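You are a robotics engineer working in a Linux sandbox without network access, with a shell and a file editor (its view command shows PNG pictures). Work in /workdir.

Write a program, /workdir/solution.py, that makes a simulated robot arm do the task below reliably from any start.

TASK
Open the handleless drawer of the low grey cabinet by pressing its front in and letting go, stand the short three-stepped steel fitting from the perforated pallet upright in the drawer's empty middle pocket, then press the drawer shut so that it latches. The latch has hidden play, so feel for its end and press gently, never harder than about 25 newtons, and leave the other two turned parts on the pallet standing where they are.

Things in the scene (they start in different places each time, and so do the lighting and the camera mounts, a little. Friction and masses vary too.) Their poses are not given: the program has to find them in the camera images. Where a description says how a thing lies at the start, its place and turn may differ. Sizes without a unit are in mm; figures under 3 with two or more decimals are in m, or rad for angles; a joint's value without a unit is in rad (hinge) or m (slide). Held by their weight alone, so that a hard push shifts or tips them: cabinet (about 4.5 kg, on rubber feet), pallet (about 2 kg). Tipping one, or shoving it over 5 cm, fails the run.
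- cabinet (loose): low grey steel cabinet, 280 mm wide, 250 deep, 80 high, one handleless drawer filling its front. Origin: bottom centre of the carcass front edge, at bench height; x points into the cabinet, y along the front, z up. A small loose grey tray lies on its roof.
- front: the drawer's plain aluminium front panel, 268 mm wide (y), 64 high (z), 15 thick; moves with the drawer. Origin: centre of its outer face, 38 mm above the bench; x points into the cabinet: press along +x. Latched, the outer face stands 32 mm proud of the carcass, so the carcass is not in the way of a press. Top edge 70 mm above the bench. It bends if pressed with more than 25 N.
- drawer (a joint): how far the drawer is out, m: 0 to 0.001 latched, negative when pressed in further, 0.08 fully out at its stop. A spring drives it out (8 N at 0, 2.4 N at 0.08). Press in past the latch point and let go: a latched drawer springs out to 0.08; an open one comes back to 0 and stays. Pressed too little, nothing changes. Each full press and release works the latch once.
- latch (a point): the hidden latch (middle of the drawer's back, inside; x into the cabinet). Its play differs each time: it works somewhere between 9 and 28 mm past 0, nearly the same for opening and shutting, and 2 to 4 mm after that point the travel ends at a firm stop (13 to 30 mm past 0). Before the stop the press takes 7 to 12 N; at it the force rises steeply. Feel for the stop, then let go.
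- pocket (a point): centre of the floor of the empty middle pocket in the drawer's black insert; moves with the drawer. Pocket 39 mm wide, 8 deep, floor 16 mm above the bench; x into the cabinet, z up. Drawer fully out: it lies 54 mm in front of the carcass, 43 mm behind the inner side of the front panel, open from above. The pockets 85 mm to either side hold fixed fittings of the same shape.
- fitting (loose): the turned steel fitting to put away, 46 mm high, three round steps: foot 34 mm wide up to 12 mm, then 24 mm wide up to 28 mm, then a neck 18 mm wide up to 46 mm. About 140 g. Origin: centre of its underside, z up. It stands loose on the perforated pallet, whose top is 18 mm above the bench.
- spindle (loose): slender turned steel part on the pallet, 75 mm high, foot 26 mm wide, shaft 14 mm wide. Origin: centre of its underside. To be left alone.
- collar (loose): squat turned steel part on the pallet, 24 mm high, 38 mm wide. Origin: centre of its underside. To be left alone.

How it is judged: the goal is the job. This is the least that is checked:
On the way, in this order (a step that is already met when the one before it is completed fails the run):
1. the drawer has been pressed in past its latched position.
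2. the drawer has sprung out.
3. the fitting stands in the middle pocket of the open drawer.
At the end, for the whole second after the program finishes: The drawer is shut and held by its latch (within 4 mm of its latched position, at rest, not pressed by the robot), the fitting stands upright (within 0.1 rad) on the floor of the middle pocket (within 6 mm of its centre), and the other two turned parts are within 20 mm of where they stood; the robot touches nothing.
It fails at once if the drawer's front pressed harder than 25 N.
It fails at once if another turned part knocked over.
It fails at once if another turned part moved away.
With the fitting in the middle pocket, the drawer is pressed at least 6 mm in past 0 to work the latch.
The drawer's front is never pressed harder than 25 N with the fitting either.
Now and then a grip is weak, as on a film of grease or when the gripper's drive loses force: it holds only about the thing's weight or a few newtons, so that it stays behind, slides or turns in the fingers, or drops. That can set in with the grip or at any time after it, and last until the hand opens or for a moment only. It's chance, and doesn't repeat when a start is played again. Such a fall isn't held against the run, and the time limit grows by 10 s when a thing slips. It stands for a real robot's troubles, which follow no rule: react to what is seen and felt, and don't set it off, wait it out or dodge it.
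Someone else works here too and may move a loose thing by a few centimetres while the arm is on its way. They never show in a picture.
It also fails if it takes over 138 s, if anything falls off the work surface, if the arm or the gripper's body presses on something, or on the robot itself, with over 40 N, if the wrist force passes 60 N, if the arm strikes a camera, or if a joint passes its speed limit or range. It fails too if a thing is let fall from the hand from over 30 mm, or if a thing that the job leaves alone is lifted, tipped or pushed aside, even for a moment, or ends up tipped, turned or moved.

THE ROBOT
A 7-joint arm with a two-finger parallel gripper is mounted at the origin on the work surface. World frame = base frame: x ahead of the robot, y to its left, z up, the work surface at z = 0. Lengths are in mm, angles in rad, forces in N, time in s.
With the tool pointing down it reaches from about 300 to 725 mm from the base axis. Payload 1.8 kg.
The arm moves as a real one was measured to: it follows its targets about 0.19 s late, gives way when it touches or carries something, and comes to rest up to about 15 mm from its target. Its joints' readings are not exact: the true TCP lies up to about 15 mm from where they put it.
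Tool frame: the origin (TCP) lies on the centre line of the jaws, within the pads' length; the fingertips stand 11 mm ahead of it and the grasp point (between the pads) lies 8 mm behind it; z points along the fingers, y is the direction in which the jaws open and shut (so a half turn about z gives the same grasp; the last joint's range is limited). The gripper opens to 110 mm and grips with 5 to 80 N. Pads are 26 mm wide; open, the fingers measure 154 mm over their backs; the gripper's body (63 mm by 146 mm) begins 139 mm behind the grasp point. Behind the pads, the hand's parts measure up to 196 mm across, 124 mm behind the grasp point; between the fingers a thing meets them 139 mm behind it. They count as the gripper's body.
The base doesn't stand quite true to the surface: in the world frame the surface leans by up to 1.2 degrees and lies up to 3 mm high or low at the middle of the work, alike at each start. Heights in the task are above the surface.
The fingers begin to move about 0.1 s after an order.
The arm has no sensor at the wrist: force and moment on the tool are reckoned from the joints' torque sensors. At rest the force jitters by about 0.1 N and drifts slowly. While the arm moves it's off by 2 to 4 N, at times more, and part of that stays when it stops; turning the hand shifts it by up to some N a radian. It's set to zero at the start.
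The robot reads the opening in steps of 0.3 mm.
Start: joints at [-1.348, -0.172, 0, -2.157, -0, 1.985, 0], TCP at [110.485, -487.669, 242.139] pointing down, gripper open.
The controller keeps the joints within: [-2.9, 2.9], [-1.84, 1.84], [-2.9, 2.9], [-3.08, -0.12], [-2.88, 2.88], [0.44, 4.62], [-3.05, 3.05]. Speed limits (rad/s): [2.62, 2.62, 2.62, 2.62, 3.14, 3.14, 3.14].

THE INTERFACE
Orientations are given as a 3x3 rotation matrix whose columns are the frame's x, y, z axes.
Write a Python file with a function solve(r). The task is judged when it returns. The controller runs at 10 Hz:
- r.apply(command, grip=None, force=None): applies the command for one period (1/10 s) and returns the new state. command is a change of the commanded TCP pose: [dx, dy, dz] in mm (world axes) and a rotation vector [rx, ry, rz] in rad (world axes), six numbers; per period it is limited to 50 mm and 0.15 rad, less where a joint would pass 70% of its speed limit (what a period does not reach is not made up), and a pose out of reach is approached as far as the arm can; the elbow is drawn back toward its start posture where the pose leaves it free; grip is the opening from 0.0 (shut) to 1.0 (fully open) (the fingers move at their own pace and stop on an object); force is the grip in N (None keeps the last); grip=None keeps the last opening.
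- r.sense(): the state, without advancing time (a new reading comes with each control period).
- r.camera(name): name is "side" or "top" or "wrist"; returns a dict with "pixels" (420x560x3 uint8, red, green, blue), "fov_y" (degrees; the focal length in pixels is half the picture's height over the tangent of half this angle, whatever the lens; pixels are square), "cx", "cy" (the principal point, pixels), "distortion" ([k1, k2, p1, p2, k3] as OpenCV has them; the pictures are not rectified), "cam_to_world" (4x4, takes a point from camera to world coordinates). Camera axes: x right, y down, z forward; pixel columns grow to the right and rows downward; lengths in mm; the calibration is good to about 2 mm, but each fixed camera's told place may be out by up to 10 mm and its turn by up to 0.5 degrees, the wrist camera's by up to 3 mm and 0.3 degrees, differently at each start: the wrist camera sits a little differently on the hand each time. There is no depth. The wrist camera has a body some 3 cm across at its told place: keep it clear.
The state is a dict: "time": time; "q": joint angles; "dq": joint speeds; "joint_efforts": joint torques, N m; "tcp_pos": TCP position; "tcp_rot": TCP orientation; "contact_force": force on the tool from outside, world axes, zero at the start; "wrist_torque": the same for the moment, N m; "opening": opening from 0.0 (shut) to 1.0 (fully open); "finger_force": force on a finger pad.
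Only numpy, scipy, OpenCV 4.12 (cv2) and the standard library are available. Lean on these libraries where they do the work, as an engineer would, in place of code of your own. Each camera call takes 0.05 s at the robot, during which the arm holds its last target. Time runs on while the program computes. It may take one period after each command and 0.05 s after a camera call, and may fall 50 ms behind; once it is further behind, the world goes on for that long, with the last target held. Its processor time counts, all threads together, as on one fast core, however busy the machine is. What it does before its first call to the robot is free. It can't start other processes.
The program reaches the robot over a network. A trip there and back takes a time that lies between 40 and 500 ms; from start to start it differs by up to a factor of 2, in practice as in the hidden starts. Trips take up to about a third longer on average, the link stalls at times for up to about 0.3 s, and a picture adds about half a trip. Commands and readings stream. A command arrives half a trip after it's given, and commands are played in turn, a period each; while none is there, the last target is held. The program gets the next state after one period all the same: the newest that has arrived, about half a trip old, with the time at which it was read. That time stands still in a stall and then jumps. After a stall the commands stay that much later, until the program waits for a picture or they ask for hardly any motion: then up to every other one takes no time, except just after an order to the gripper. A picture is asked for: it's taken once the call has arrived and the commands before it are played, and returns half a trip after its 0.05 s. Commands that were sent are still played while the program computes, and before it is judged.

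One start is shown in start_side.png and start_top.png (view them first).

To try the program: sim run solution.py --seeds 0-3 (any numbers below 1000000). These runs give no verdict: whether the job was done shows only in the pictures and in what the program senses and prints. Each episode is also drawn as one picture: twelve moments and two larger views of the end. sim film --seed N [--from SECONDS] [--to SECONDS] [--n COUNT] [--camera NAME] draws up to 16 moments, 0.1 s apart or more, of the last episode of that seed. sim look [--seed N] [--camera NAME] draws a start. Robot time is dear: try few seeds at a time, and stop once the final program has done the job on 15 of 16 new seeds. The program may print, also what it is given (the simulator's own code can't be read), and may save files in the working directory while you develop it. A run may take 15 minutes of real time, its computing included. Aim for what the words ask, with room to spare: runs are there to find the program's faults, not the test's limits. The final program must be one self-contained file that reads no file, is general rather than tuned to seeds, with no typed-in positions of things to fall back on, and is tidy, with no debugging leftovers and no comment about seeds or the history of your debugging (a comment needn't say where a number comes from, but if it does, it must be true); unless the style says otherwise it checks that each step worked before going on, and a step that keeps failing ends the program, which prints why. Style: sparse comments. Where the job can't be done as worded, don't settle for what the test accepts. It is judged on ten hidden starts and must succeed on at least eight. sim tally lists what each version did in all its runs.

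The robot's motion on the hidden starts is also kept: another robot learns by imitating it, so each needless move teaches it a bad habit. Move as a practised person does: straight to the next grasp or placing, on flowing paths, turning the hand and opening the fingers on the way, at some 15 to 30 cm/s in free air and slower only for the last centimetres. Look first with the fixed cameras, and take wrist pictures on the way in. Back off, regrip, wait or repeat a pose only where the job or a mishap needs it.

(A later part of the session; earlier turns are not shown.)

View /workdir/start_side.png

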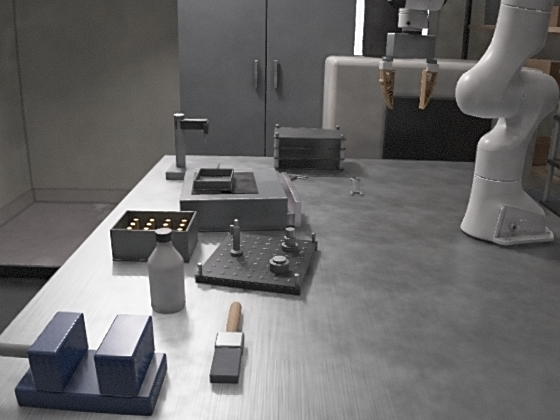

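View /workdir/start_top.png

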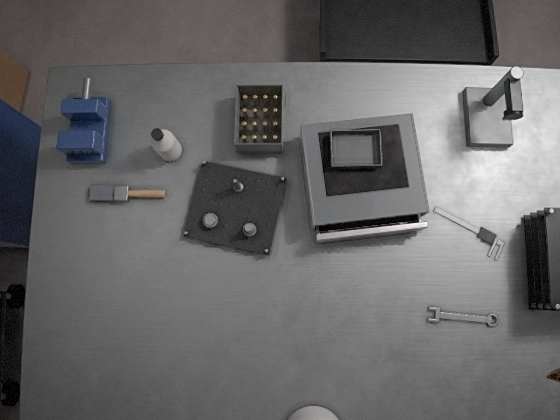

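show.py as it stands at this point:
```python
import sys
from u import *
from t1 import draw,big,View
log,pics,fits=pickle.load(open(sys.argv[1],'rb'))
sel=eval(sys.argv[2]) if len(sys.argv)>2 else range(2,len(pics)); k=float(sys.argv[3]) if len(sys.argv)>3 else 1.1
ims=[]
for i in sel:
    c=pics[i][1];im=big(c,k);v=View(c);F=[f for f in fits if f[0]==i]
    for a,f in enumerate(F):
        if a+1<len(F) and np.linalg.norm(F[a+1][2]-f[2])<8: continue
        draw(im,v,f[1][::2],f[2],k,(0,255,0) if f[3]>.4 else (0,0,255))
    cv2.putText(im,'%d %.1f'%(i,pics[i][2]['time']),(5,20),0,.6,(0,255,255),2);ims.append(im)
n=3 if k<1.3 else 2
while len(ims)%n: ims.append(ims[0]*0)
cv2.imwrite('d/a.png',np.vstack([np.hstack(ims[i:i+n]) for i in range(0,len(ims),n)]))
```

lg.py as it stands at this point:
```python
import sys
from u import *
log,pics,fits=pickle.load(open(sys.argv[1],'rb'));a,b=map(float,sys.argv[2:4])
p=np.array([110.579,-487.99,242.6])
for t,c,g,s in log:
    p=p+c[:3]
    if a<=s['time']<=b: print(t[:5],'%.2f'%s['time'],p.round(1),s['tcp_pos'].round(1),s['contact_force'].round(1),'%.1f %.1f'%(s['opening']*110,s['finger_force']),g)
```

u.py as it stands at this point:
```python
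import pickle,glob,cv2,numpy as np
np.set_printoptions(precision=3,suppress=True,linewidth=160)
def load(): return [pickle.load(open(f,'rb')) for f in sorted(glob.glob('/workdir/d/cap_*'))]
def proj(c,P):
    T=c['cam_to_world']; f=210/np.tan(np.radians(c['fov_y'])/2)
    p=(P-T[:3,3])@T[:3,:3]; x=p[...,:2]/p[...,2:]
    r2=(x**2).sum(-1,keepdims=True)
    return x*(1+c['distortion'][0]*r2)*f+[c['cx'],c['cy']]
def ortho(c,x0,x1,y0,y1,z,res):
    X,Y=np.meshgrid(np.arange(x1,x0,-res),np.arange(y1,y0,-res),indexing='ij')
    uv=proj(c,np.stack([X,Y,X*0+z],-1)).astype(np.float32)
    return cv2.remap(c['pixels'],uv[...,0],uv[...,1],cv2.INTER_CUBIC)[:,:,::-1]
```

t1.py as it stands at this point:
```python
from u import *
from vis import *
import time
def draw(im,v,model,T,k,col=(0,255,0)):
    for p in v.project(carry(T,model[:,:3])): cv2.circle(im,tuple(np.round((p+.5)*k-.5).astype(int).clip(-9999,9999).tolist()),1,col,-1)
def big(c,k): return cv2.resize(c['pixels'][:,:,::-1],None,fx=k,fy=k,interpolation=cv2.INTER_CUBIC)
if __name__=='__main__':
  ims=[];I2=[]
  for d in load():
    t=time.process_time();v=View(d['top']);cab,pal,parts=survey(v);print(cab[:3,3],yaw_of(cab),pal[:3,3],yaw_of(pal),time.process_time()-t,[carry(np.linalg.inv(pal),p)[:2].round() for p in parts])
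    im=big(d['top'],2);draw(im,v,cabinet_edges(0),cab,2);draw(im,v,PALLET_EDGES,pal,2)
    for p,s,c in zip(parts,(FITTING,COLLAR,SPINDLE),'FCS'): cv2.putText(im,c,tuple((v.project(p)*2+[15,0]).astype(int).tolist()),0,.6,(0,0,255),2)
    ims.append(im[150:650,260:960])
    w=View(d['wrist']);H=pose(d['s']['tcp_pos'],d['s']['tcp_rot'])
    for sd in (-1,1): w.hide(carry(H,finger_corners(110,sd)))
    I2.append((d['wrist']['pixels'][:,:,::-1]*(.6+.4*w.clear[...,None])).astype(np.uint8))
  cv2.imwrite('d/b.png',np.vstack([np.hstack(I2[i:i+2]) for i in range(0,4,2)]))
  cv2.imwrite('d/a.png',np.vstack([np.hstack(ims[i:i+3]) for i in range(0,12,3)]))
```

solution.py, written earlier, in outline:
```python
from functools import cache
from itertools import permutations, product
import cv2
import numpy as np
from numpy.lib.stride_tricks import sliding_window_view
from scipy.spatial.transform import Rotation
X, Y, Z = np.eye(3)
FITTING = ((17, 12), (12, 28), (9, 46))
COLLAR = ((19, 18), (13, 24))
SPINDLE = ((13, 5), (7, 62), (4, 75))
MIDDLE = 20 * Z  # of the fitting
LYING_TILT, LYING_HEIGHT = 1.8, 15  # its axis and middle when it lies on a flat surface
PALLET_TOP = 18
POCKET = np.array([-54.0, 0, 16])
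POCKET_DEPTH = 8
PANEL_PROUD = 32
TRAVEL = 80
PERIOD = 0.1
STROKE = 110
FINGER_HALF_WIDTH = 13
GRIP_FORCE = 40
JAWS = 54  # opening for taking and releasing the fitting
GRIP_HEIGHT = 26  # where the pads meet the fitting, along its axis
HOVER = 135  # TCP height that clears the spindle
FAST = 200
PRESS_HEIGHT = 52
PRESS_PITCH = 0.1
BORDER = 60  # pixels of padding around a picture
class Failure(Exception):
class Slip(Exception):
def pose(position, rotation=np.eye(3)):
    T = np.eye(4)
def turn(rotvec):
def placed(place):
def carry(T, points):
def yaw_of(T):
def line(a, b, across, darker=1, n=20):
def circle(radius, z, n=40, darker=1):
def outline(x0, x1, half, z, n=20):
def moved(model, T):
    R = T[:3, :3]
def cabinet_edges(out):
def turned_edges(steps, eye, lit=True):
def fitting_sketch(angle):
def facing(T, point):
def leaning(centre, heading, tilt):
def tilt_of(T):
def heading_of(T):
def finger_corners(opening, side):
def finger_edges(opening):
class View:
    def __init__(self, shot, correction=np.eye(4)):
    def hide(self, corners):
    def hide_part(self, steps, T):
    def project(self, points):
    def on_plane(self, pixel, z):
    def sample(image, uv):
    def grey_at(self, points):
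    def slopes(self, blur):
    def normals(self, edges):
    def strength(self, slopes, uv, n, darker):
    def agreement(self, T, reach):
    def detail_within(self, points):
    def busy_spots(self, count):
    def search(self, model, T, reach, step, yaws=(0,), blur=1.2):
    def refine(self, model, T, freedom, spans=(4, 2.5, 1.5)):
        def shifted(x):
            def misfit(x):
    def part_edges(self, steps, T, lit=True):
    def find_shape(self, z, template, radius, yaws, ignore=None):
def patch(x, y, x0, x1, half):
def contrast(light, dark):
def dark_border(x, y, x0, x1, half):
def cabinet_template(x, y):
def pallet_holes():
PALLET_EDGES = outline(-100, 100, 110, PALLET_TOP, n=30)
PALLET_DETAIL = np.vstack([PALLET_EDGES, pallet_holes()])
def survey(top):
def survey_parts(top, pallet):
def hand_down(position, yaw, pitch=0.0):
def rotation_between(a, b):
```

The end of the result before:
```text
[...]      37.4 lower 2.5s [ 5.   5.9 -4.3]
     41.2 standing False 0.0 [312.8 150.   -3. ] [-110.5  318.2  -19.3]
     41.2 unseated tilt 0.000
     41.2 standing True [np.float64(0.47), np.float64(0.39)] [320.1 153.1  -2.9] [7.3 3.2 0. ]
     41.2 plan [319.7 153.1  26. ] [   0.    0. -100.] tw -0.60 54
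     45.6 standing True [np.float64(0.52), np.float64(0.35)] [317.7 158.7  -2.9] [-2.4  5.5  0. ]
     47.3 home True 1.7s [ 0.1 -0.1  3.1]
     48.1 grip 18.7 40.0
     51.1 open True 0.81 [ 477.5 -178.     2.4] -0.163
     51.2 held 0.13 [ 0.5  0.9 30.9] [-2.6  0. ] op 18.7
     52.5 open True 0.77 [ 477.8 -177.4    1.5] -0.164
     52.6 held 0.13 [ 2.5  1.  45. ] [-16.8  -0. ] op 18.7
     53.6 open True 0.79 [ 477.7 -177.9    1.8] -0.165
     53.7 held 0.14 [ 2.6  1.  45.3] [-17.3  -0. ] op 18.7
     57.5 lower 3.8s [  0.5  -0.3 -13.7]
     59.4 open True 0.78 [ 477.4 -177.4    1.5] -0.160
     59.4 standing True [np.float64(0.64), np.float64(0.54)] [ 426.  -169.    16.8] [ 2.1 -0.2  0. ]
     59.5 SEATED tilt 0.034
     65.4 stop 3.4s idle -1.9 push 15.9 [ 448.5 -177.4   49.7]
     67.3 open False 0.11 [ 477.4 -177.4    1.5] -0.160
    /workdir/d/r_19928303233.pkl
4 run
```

```bash
cd /workdir; python show.py d/r_19907580986.pkl "range(6,14)"; cp d/a.png d/b.png; python show.py d/r_19922899254.pkl "range(8,17)"; python lg.py d/r_19922899254.pkl 46.4 48.3; python lg.py d/r_19924157133.pkl 32 44 | awk 'NR%3==0'
```

View /workdir/d/a.png

View /workdir/d/b.png

```text
home_ 46.48 [ 419.1 -113.5   26.8] [ 418.9 -110.4   30. ] [ 2.9 -0.9  0.7] 54.0 0.0 None
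home_ 46.58 [ 419.1 -113.5   26.8] [ 419.  -110.4   29.8] [ 2.8 -0.9  0.7] 54.0 0.0 0.0
home_ 46.68 [ 419.1 -113.5   26.8] [ 419.1 -110.5   29.8] [ 2.9 -0.8  1. ] 54.0 0.0 0.0
home_ 46.78 [ 419.1 -113.5   26.8] [ 419.1 -110.7   29.7] [ 3.1 -0.1  0.9] 54.0 0.0 0.0
home_ 46.88 [ 419.1 -113.5   26.8] [ 419.1 -110.8   29.6] [ 3.  -0.2  1.1] 39.8 0.0 0.0
home_ 46.98 [ 419.1 -113.5   26.8] [ 419.1 -110.9   29.4] [ 3.  -0.6  1.5] 19.0 40.0 0.0
home_ 47.08 [ 419.1 -113.5   26.8] [ 419.1 -110.9   29.5] [ 3.  -0.7  1.2] 19.0 40.0 0.0
move 47.18 [ 419.1 -113.5   32.1] [ 419.1 -110.9   29.5] [ 3.1 -1.   1.3] 19.7 8.2 None
move 47.28 [ 419.1 -113.5   46.1] [ 419.1 -110.9   29.5] [ 3.  -1.   1.1] 20.0 7.4 None
move 47.38 [ 419.1 -113.5   65.6] [ 419.1 -110.9   29.5] [ 2.9 -1.   1.1] 20.0 7.4 None
move 47.48 [ 419.1 -113.5   87.8] [ 419.1 -110.9   29.5] [ 2.9 -1.2  1. ] 20.0 7.4 None
move 47.58 [ 421.6 -114.7  109.5] [ 419.4 -111.    29.9] [ 2.4 -0.5 -0.5] 20.0 7.4 None
move 47.68 [ 435.  -121.2  127.4] [ 420.3 -111.5   34.1] [ 3.2 -0.2 -3.8] 19.0 7.4 None
move 47.78 [ 456.7 -131.8  138.7] [ 420.9 -112.3   46.1] [ 4.1 -0.6 -3.9] 14.3 7.3 None
move 47.88 [ 482.7 -144.5  140.8] [ 422.7 -113.9   65.8] [ 3.6  0.6 -1.9] 4.2 0.0 None
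move 47.98 [ 474.5 -141.3  143.1] [ 427.2 -116.4   90.2] [ 4.  -0.2 -0.7] 0.5 0.0 0.4909090909090909
move 48.08 [ 453.9 -133.2  148.9] [ 436.9 -120.5  114.8] [ 2.5  1.4 -0.6] 0.5 0.0 None
move 48.18 [ 427.7 -122.9  156.3] [ 452.6 -126.6  135.3] [ 2.3  0.8 -0.7] 0.5 0.0 None
move 48.28 [ 402.2 -112.9  163.4] [ 469.  -133.9  147.8] [ 4.9 -0.3  2. ] 14.5 0.0 None
home_ 32.56 [521.3 -62.5  72. ] [514.6 -67.1  84.4] [-5.8 -5.   1.7] 54.0 0.0 None
home_ 32.86 [522.1 -62.2  54.1] [515.6 -66.6  84.4] [-5.3 -4.2  1.8] 54.0 0.0 None
home_ 33.16 [521.7 -62.6  43.4] [519.  -65.3  72.1] [-5.  -4.6  0.3] 54.0 0.0 None
home_ 33.46 [521.5 -62.6  40.5] [519.4 -65.3  52.8] [-3.7 -6.6  2.5] 54.0 0.0 None
home_ 33.76 [520.9 -62.3  39.6] [520.6 -65.7  46.8] [-7.  -5.9  7.9] 54.0 3.7 None
home_ 34.06 [520.2 -62.3  35.7] [520.6 -65.7  46.8] [-6.8 -6.2  8.7] 54.0 3.7 None
home_ 34.36 [519.8 -62.3  33.1] [520.7 -65.6  46.6] [-7. -6. 10.] 54.0 4.3 None
home_ 34.66 [519.1 -62.2  30.8] [520.7 -65.6  46.3] [-7.9 -5.7 12.6] 53.8 5.8 None
home_ 34.96 [518.5 -62.2  28.1] [520.8 -65.5  46. ] [-9.6 -5.7 13.8] 53.8 7.0 None
home_ 35.26 [517.9 -62.2  25.8] [520.8 -65.5  45.8] [-10.2  -5.5  15.7] 53.8 8.2 None
home_ 35.56 [517.2 -62.2  23.5] [520.9 -65.5  45.6] [-10.6  -5.1  16.8] 53.8 9.1 None
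home_ 35.86 [516.5 -62.2  21.1] [521.  -65.4  45.4] [-10.7  -5.4  18.1] 53.8 9.8 None
home_ 36.16 [515.8 -62.2  18.9] [521.1 -65.4  45.2] [-11.1  -4.9  19.2] 53.8 10.6 None
home_ 36.46 [515.  -62.3  16.7] [521.2 -65.4  45. ] [-11.4  -5.1  20.3] 53.8 11.5 None
home_ 36.76 [514.2 -62.3  14.6] [521.3 -65.3  44.8] [-10.9  -4.9  21.3] 53.8 12.3 None
home_ 37.06 [514.2 -62.3  14.6] [521.4 -65.3  44.7] [-11.1  -5.   22.1] 53.8 13.1 0.0
home_ 37.36 [514.2 -62.3  14.6] [519.  -64.8  35. ] [-4.1 -7.2 14.2] 19.7 41.5 0.0
move 37.66 [514.2 -62.3  32.4] [519.8 -64.9  35.3] [-7.6 -6.5 13.7] 19.7 42.3 None
move 37.96 [514.  -62.3  94.9] [519.8 -64.9  35.3] [-7.6 -6.6 13.8] 19.7 42.3 None
move 38.26 [498.9 -57.4 141.4] [517.1 -64.6  39. ] [-4.4 -6.8 -5.3] 19.7 40.4 None
move 38.56 [466.7 -47.  143. ] [516.6 -63.7  92.1] [-4.8 -6.7 -2.2] 19.7 40.4 None
move 38.86 [428.7 -34.8 143. ] [499.5 -57.3 138.2] [-3.3 -3.8 -0.1] 19.7 40.4 None
move 39.16 [395.9 -24.3 143. ] [457.9 -51.1 135.8] [-3.6 -6.6 -1.7] 19.7 40.4 None
move 39.46 [379.8 -19.1 115.5] [413.1 -37.6 139.4] [-4.6 -4.1 -1.5] 19.7 40.4 None
move 39.76 [379.5 -19.   70.6] [382.  -25.5 134.4] [-4.4 -3.5 -1.6] 19.7 40.4 None
lower 40.06 [381.5 -18.2  59.8] [368.2 -19.5 101. ] [-4.6 -3.5 -1.3] 19.7 40.3 None
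lower 40.36 [387.5 -19.7  54.4] [367.8 -15.6  64.3] [-5.  -3.2 -3. ] 19.7 40.3 None
lower 40.66 [390.5 -21.4  49. ] [372.8 -15.9  56.2] [-5.4 -1.5 -2.4] 19.7 40.3 None
lower 40.96 [388.7 -21.   43.6] [380.3 -17.8  53.2] [-6.1 -2.9 -3.4] 19.7 40.3 None
lower 41.25 [387.  -20.8  38.2] [383.8 -18.7  47.6] [-3.9 -4.1 -3.1] 19.7 40.3 None
lower 41.56 [386.2 -21.1  32.8] [384.7 -18.2  42.5] [-5.9 -3.9 -2.1] 19.7 40.3 None
lower 41.86 [385.6 -21.4  27.4] [385.7 -18.   37.8] [-4.4 -2.7 -1.8] 19.7 40.3 None
lower 42.16 [385.  -21.7  22. ] [386.4 -17.7  32.9] [-5.9 -1.9 -1.8] 19.7 40.3 None
lower 42.46 [384.4 -22.2  16.6] [386.9 -17.3  28. ] [-4.5 -2.9 -1.9] 19.7 40.3 None
lower 42.76 [384.4 -22.2  36.9] [386.7 -17.1  25.9] [-2.9 -3.7 -0.6] 19.7 40.4 0.4909090909090909
move 43.05 [384.2 -28.   41.8] [387.2 -18.   27.1] [-3.5 -2.9 -1.2] 28.8 0.0 None
move 43.36 [383.2 -47.4  58.2] [389.2 -19.4  31.4] [-3.3 -3.1 -1.6] 54.0 0.1 None
move 43.66 [382.7 -57.8 110.2] [388.4 -28.2  36.2] [-4.1 -0.7 -2.6] 54.0 0.0 None
move 43.96 [382.7 -57.8 156.9] [388.6 -47.8  57.9] [-2.6 -2.8 -4.4] 54.0 0.0 None
```

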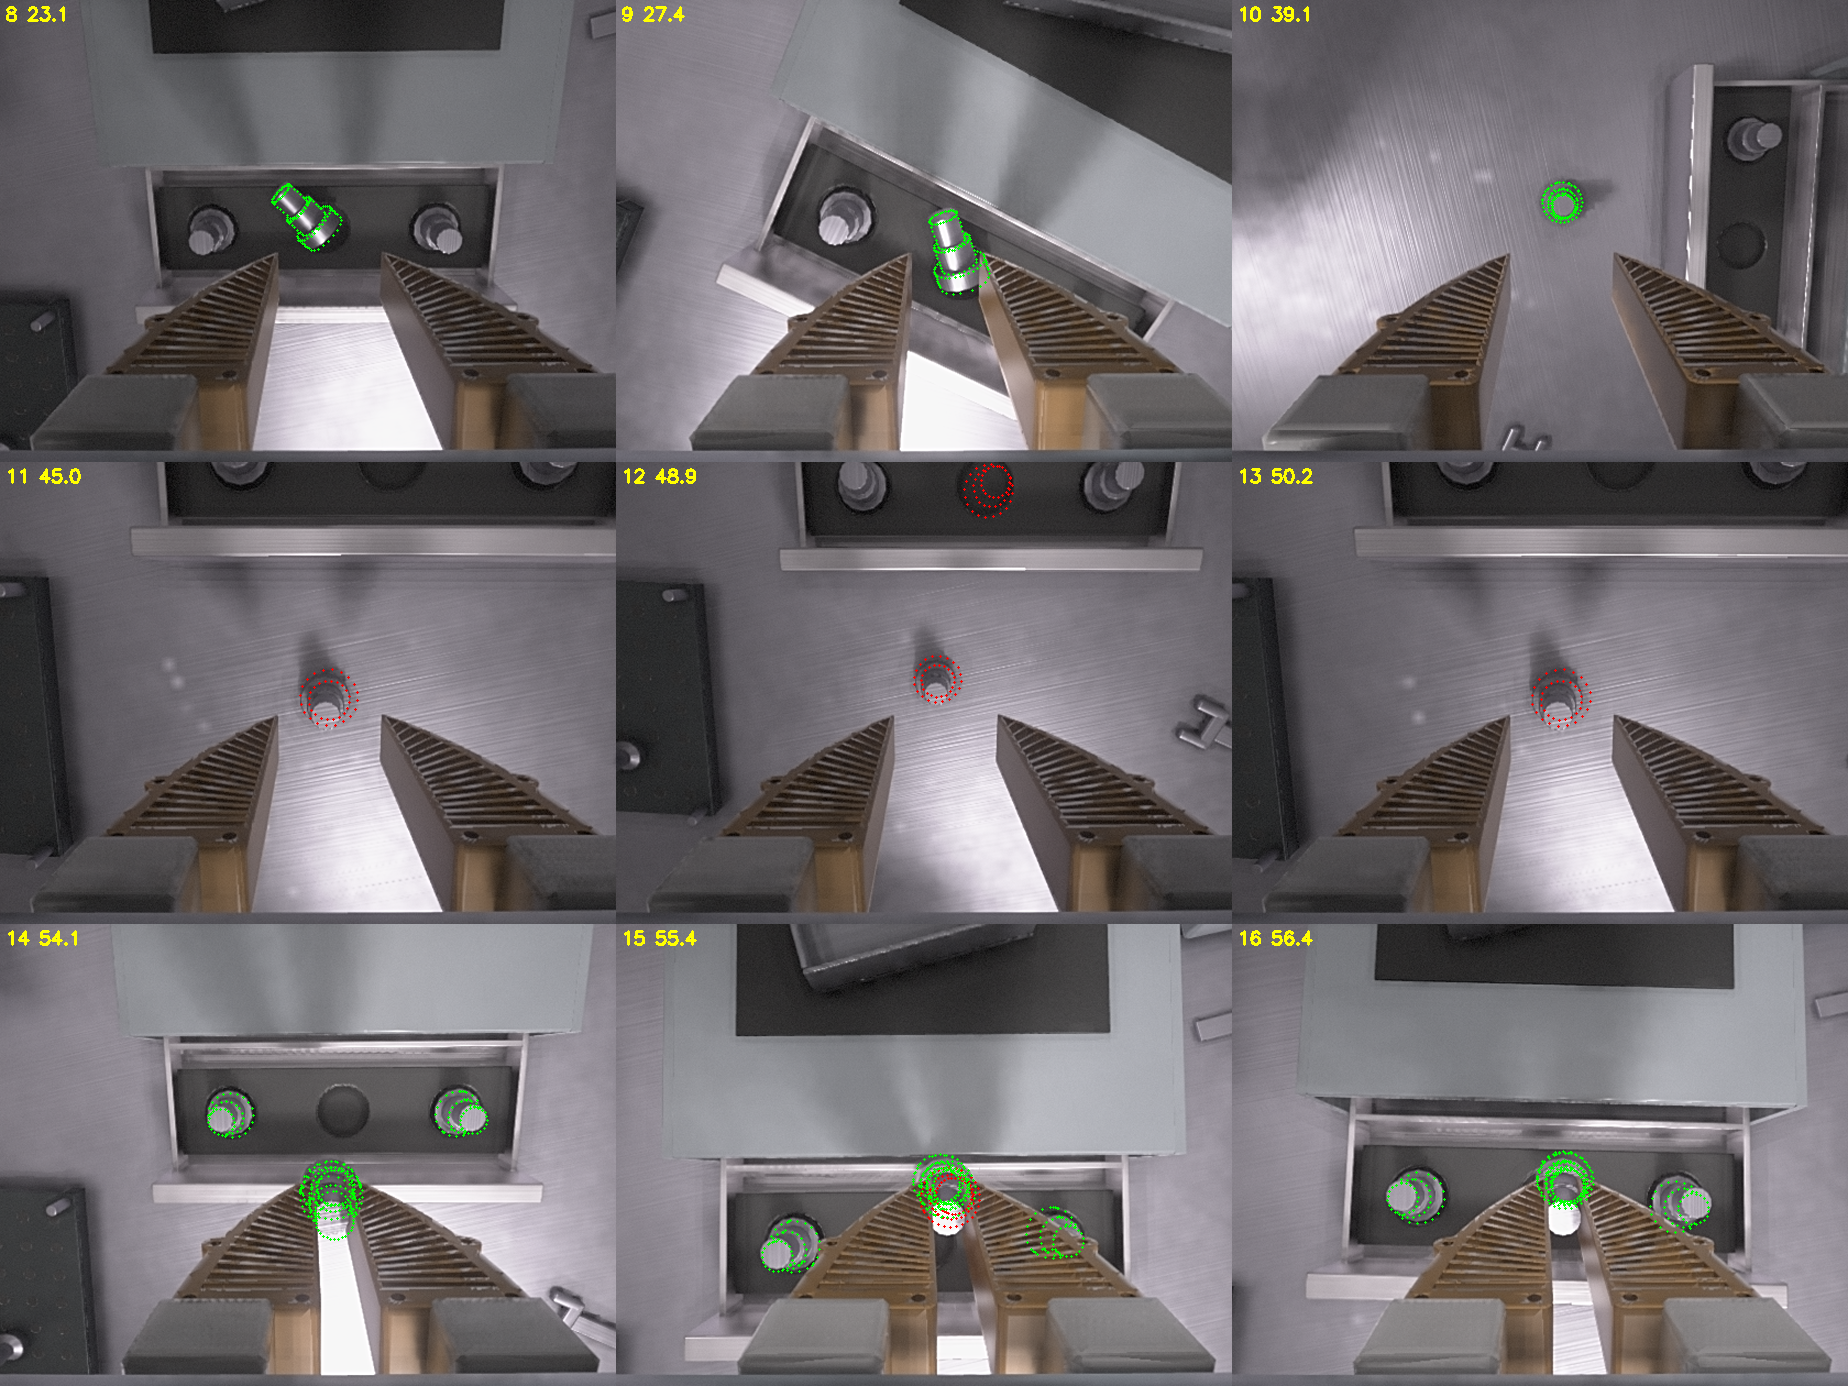

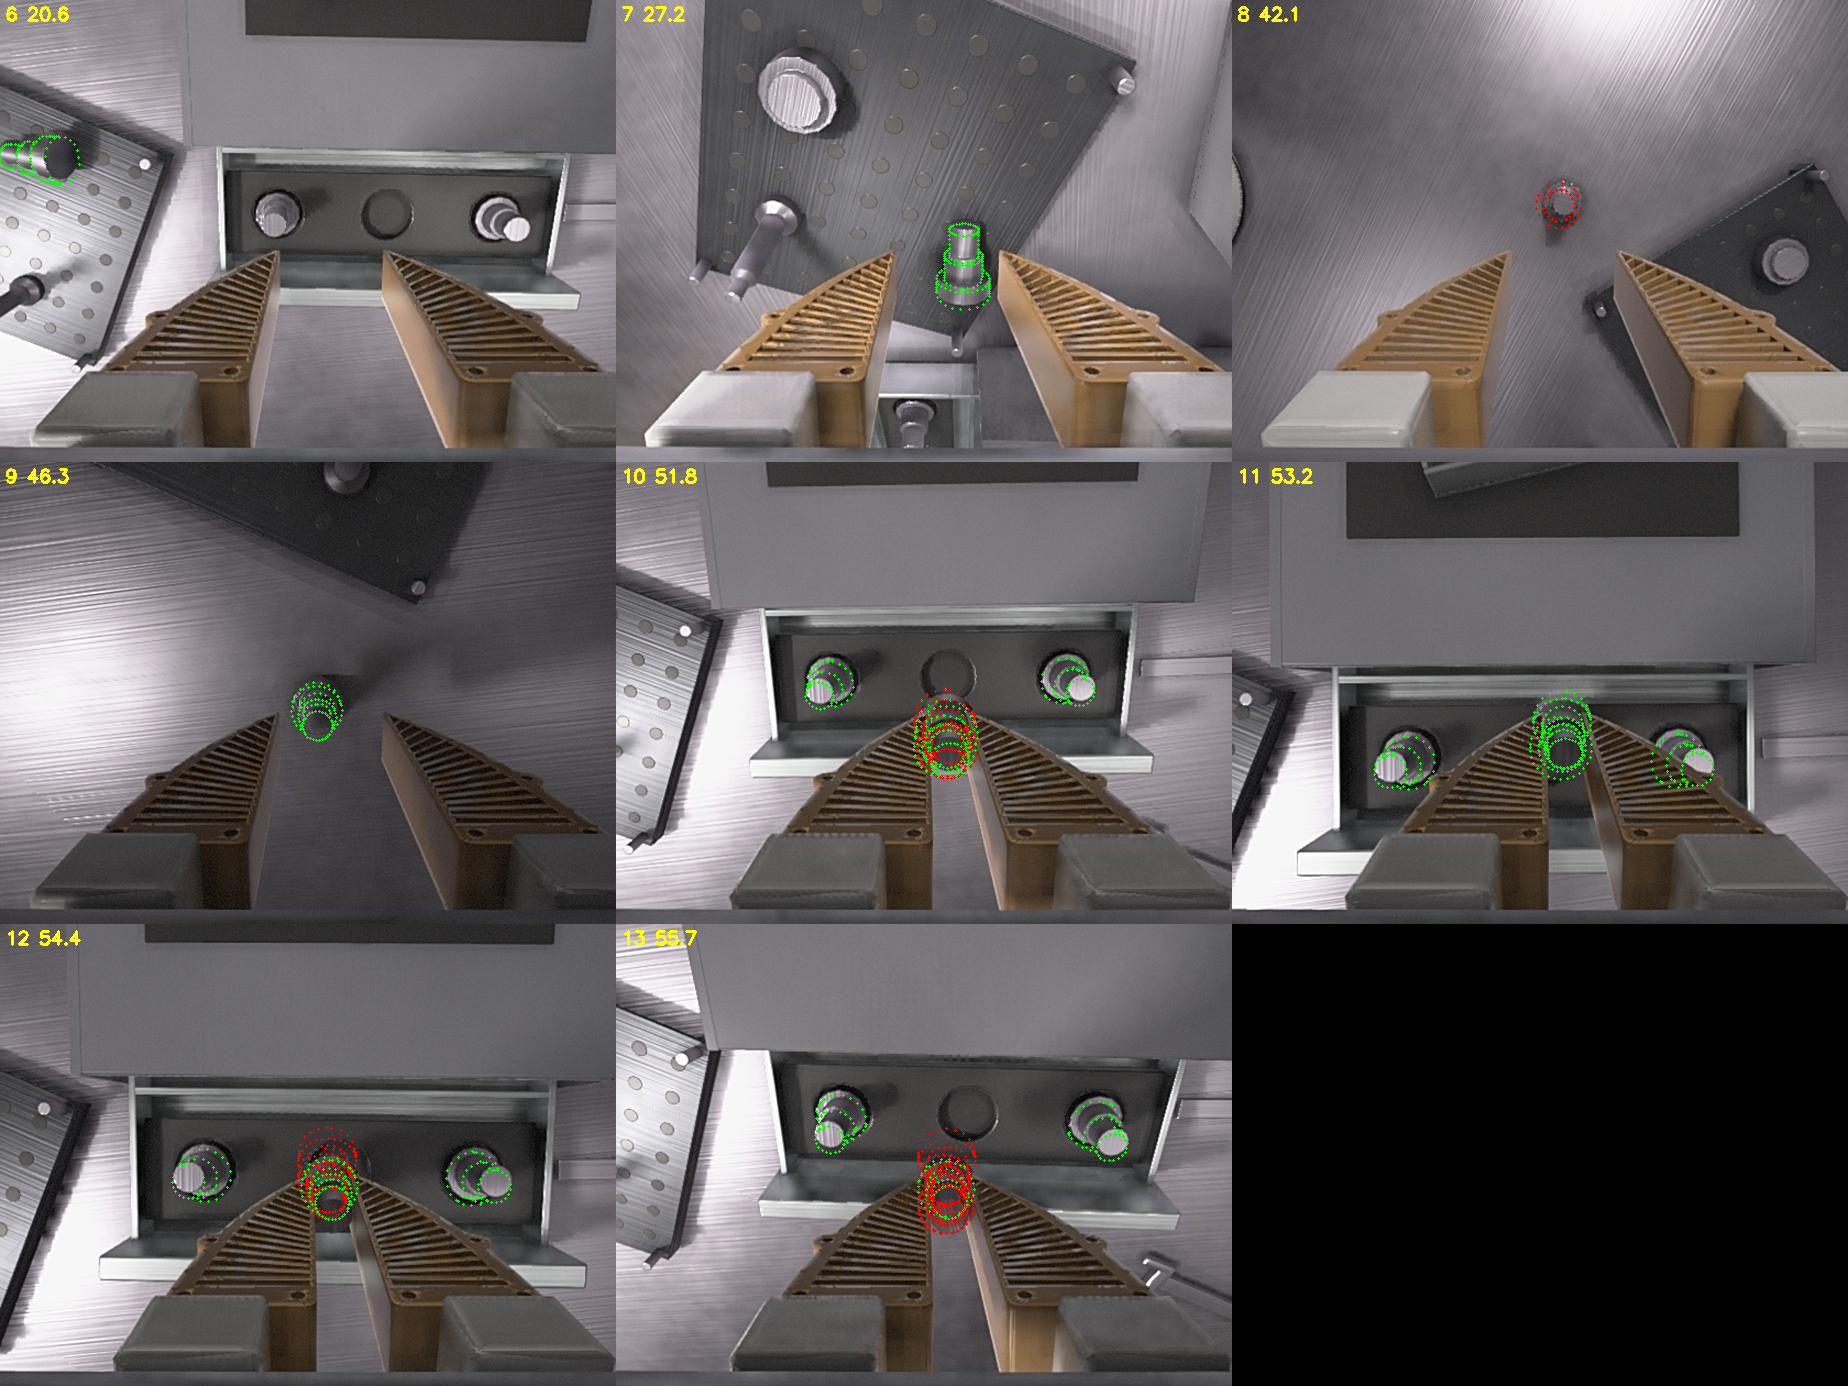

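```bash
cd /workdir; cat > t5.py <<'E'
from u import *
from solution import *
from t1 import draw,big
import time
def views(f):
    log,pics,fits=pickle.load(open(f,'rb'))
    a=Arm.__new__(Arm);a.state=pics[1][2];a.calibrate(pics[1][1])
    for i,(n,c,s) in enumerate(pics):
        if n!='wrist' or i<2: continue
        v=View(c,a.correction);H=v.pose@np.linalg.inv(a.mount)
        for sd in(-1,1): v.hide(carry(H,finger_corners(s['opening']*110,sd)))
        yield i,v,H,s,c
def sc(v,T):
    T=facing(T,v.eye);s=carry(np.linalg.inv(T),v.eye);E=moved(fitting_sketch(round(np.arctan2(s[0],s[2]),1)),T)
    uv,n=v.normals(E);g=v.sample(v.slopes(.9),uv[None])[0];g=g[:,0]+1j*g[:,1];n=n[:,0]+1j*n[:,1]
    vis=v.sample(v.clear,uv[None])[0]
    al=np.linalg.norm(v.project(E[:,:3]+E[:,3:6])-uv,axis=1)
    vote=((g*np.conj(n))**2).real/(abs(g)**2+.06**2)
    return (vote*vis).sum()/np.sqrt(vis.sum())/8
if __name__=='__main__':
  ims=[]
  for f in sorted(glob.glob('d/r_*')):
    for i,v,H,s,c in views(f):
        if not(s['finger_force']>20 and s['opening']>.1): continue
        R=[]
        for z,a,x in product(np.arange(24,56,3.),np.arange(-5,6)*.12,np.arange(-6,6.1,1)):
            h=pose(6*Z,turn(a*Y))@pose([x,0,z-6],np.diag([1.,-1,-1]));R.append((sc(v,H@h),z,a,x,h))
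        R.sort(key=lambda r:-r[0]);b=R[0];far=[r for r in R if abs(r[2])>.2][0];nom=[r for r in R if r[1]==30 and abs(r[2])<.01][0]
        print(f[4:-4],i,'%.1f'%(s['opening']*110),np.round(b[:4],2),'tilted',np.round(far[:4],2),'nom',np.round(nom[:4],2))
        im=cv2.convertScaleAbs(big(c,3),alpha=1.5);draw(im,v,v.part_edges(FITTING,H@b[4],False)[::3],H@b[4],3);ims.append(im[600:900,780:1020])
  while len(ims)%8: ims.append(ims[0]*0)
  cv2.imwrite('d/a.png',np.vstack([np.hstack(ims[i:i+8]) for i in range(0,len(ims),8)]))
E
python t5.py
```

View /workdir/d/a.png

```text
18253788427 6 19.5 [ 0.57 39.    0.12 -6.  ] tilted [ 0.47 54.   -0.24  4.  ] nom [ 0.5 30.   0.  -3. ]
18257884925 6 19.7 [ 0.56 24.    0.   -1.  ] tilted [ 0.42 33.    0.24 -2.  ] nom [ 0.46 30.    0.   -3.  ]
18505757536 6 17.9 [ 0.44 36.    0.   -4.  ] tilted [ 0.42 39.   -0.48 -5.  ] nom [ 0.4 30.   0.  -2. ]
18505757536 7 17.9 [ 0.4  39.    0.12 -5.  ] tilted [ 0.4  33.   -0.48 -6.  ] nom [ 0.36 30.    0.   -1.  ]
18507399393 6 17.9 [ 0.5 30.   0.  -1. ] tilted [ 0.5  33.   -0.48 -5.  ] nom [ 0.5 30.   0.  -1. ]
18507399393 7 17.9 [ 0.44 42.    0.12 -5.  ] tilted [ 0.38 30.    0.24  5.  ] nom [ 0.42 30.    0.    0.  ]
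18511427683 6 18.4 [ 0.46 27.    0.    0.  ] tilted [ 0.42 33.   -0.24 -6.  ] nom [ 0.46 30.    0.   -1.  ]
18511427683 7 18.4 [ 0.51 42.    0.12 -6.  ] tilted [ 0.36 54.    0.36 -3.  ] nom [ 0.45 30.    0.   -1.  ]
18512536906 6 16.9 [ 0.47 30.    0.   -1.  ] tilted [ 0.45 24.   -0.24 -3.  ] nom [ 0.47 30.    0.   -1.  ]
18512536906 7 16.9 [ 0.5  39.    0.12 -4.  ] tilted [ 0.43 42.    0.36 -5.  ] nom [ 0.49 30.    0.   -1.  ]
18674098150 6 19.2 [ 0.5 30.   0.  -4. ] tilted [ 0.45 48.    0.6   6.  ] nom [ 0.5 30.   0.  -4. ]
19907580986 10 19.2 [ 0.59 45.    0.12 -6.  ] tilted [ 0.55 33.   -0.24 -5.  ] nom [ 0.53 30.    0.    0.  ]
19907580986 11 19.2 [ 0.51 39.    0.12 -3.  ] tilted [ 0.44 39.    0.24 -3.  ] nom [ 0.48 30.    0.   -1.  ]
19907580986 12 19.2 [ 0.47 42.    0.24 -5.  ] tilted [ 0.47 42.    0.24 -5.  ] nom [ 0.41 30.    0.   -1.  ]
19907580986 13 19.2 [ 0.57 27.    0.    1.  ] tilted [ 0.47 39.    0.24 -3.  ] nom [ 0.56 30.    0.    0.  ]
19922899254 6 19.2 [ 0.52 39.    0.12 -5.  ] tilted [ 0.33 39.    0.24 -5.  ] nom [ 0.47 30.    0.   -2.  ]
19922899254 7 19.2 [ 0.55 39.    0.12 -5.  ] tilted [ 0.45 24.   -0.24 -5.  ] nom [ 0.54 30.    0.   -2.  ]
19922899254 14 15.6 [ 0.48 45.    0.    1.  ] tilted [ 0.43 24.   -0.24  2.  ] nom [ 0.39 30.    0.    0.  ]
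19922899254 15 15.6 [ 0.61 27.    0.    1.  ] tilted [ 0.43 45.    0.24 -6.  ] nom [ 0.61 30.    0.    0.  ]
19922899254 16 15.6 [ 0.49 42.    0.24 -3.  ] tilted [ 0.49 42.    0.24 -3.  ] nom [ 0.48 30.    0.    0.  ]
19922899254 17 15.6 [ 0.55 30.    0.    0.  ] tilted [ 0.41 30.   -0.24  2.  ] nom [ 0.55 30.    0.    0.  ]
19924157133 12 17.7 [ 0.49 27.    0.    1.  ] tilted [ 0.38 42.    0.24 -4.  ] nom [ 0.48 30.    0.    0.  ]
19924157133 13 17.7 [ 0.53 30.    0.12  2.  ] tilted [ 0.52 45.    0.24 -3.  ] nom [ 0.51 30.    0.    6.  ]
19924157133 14 17.7 [ 0.53 45.    0.12 -5.  ] tilted [ 0.53 36.    0.24  2.  ] nom [ 0.45 30.    0.    0.  ]
19924157133 15 17.7 [ 0.47 30.    0.12  3.  ] tilted [ 0.46 33.    0.24  4.  ] nom [ 0.37 30.    0.    4.  ]
19928303233 10 18.7 [ 0.42 24.    0.    2.  ] tilted [ 0.3  30.   -0.24  3.  ] nom [ 0.39 30.    0.    0.  ]
19928303233 11 18.7 [ 0.42 24.    0.    2.  ] tilted [ 0.37 51.   -0.24  6.  ] nom [ 0.39 30.    0.    0.  ]
19928303233 12 18.7 [ 0.39 54.    0.12  5.  ] tilted [ 0.32 42.    0.24 -4.  ] nom [ 0.35 30.    0.    0.  ]
```

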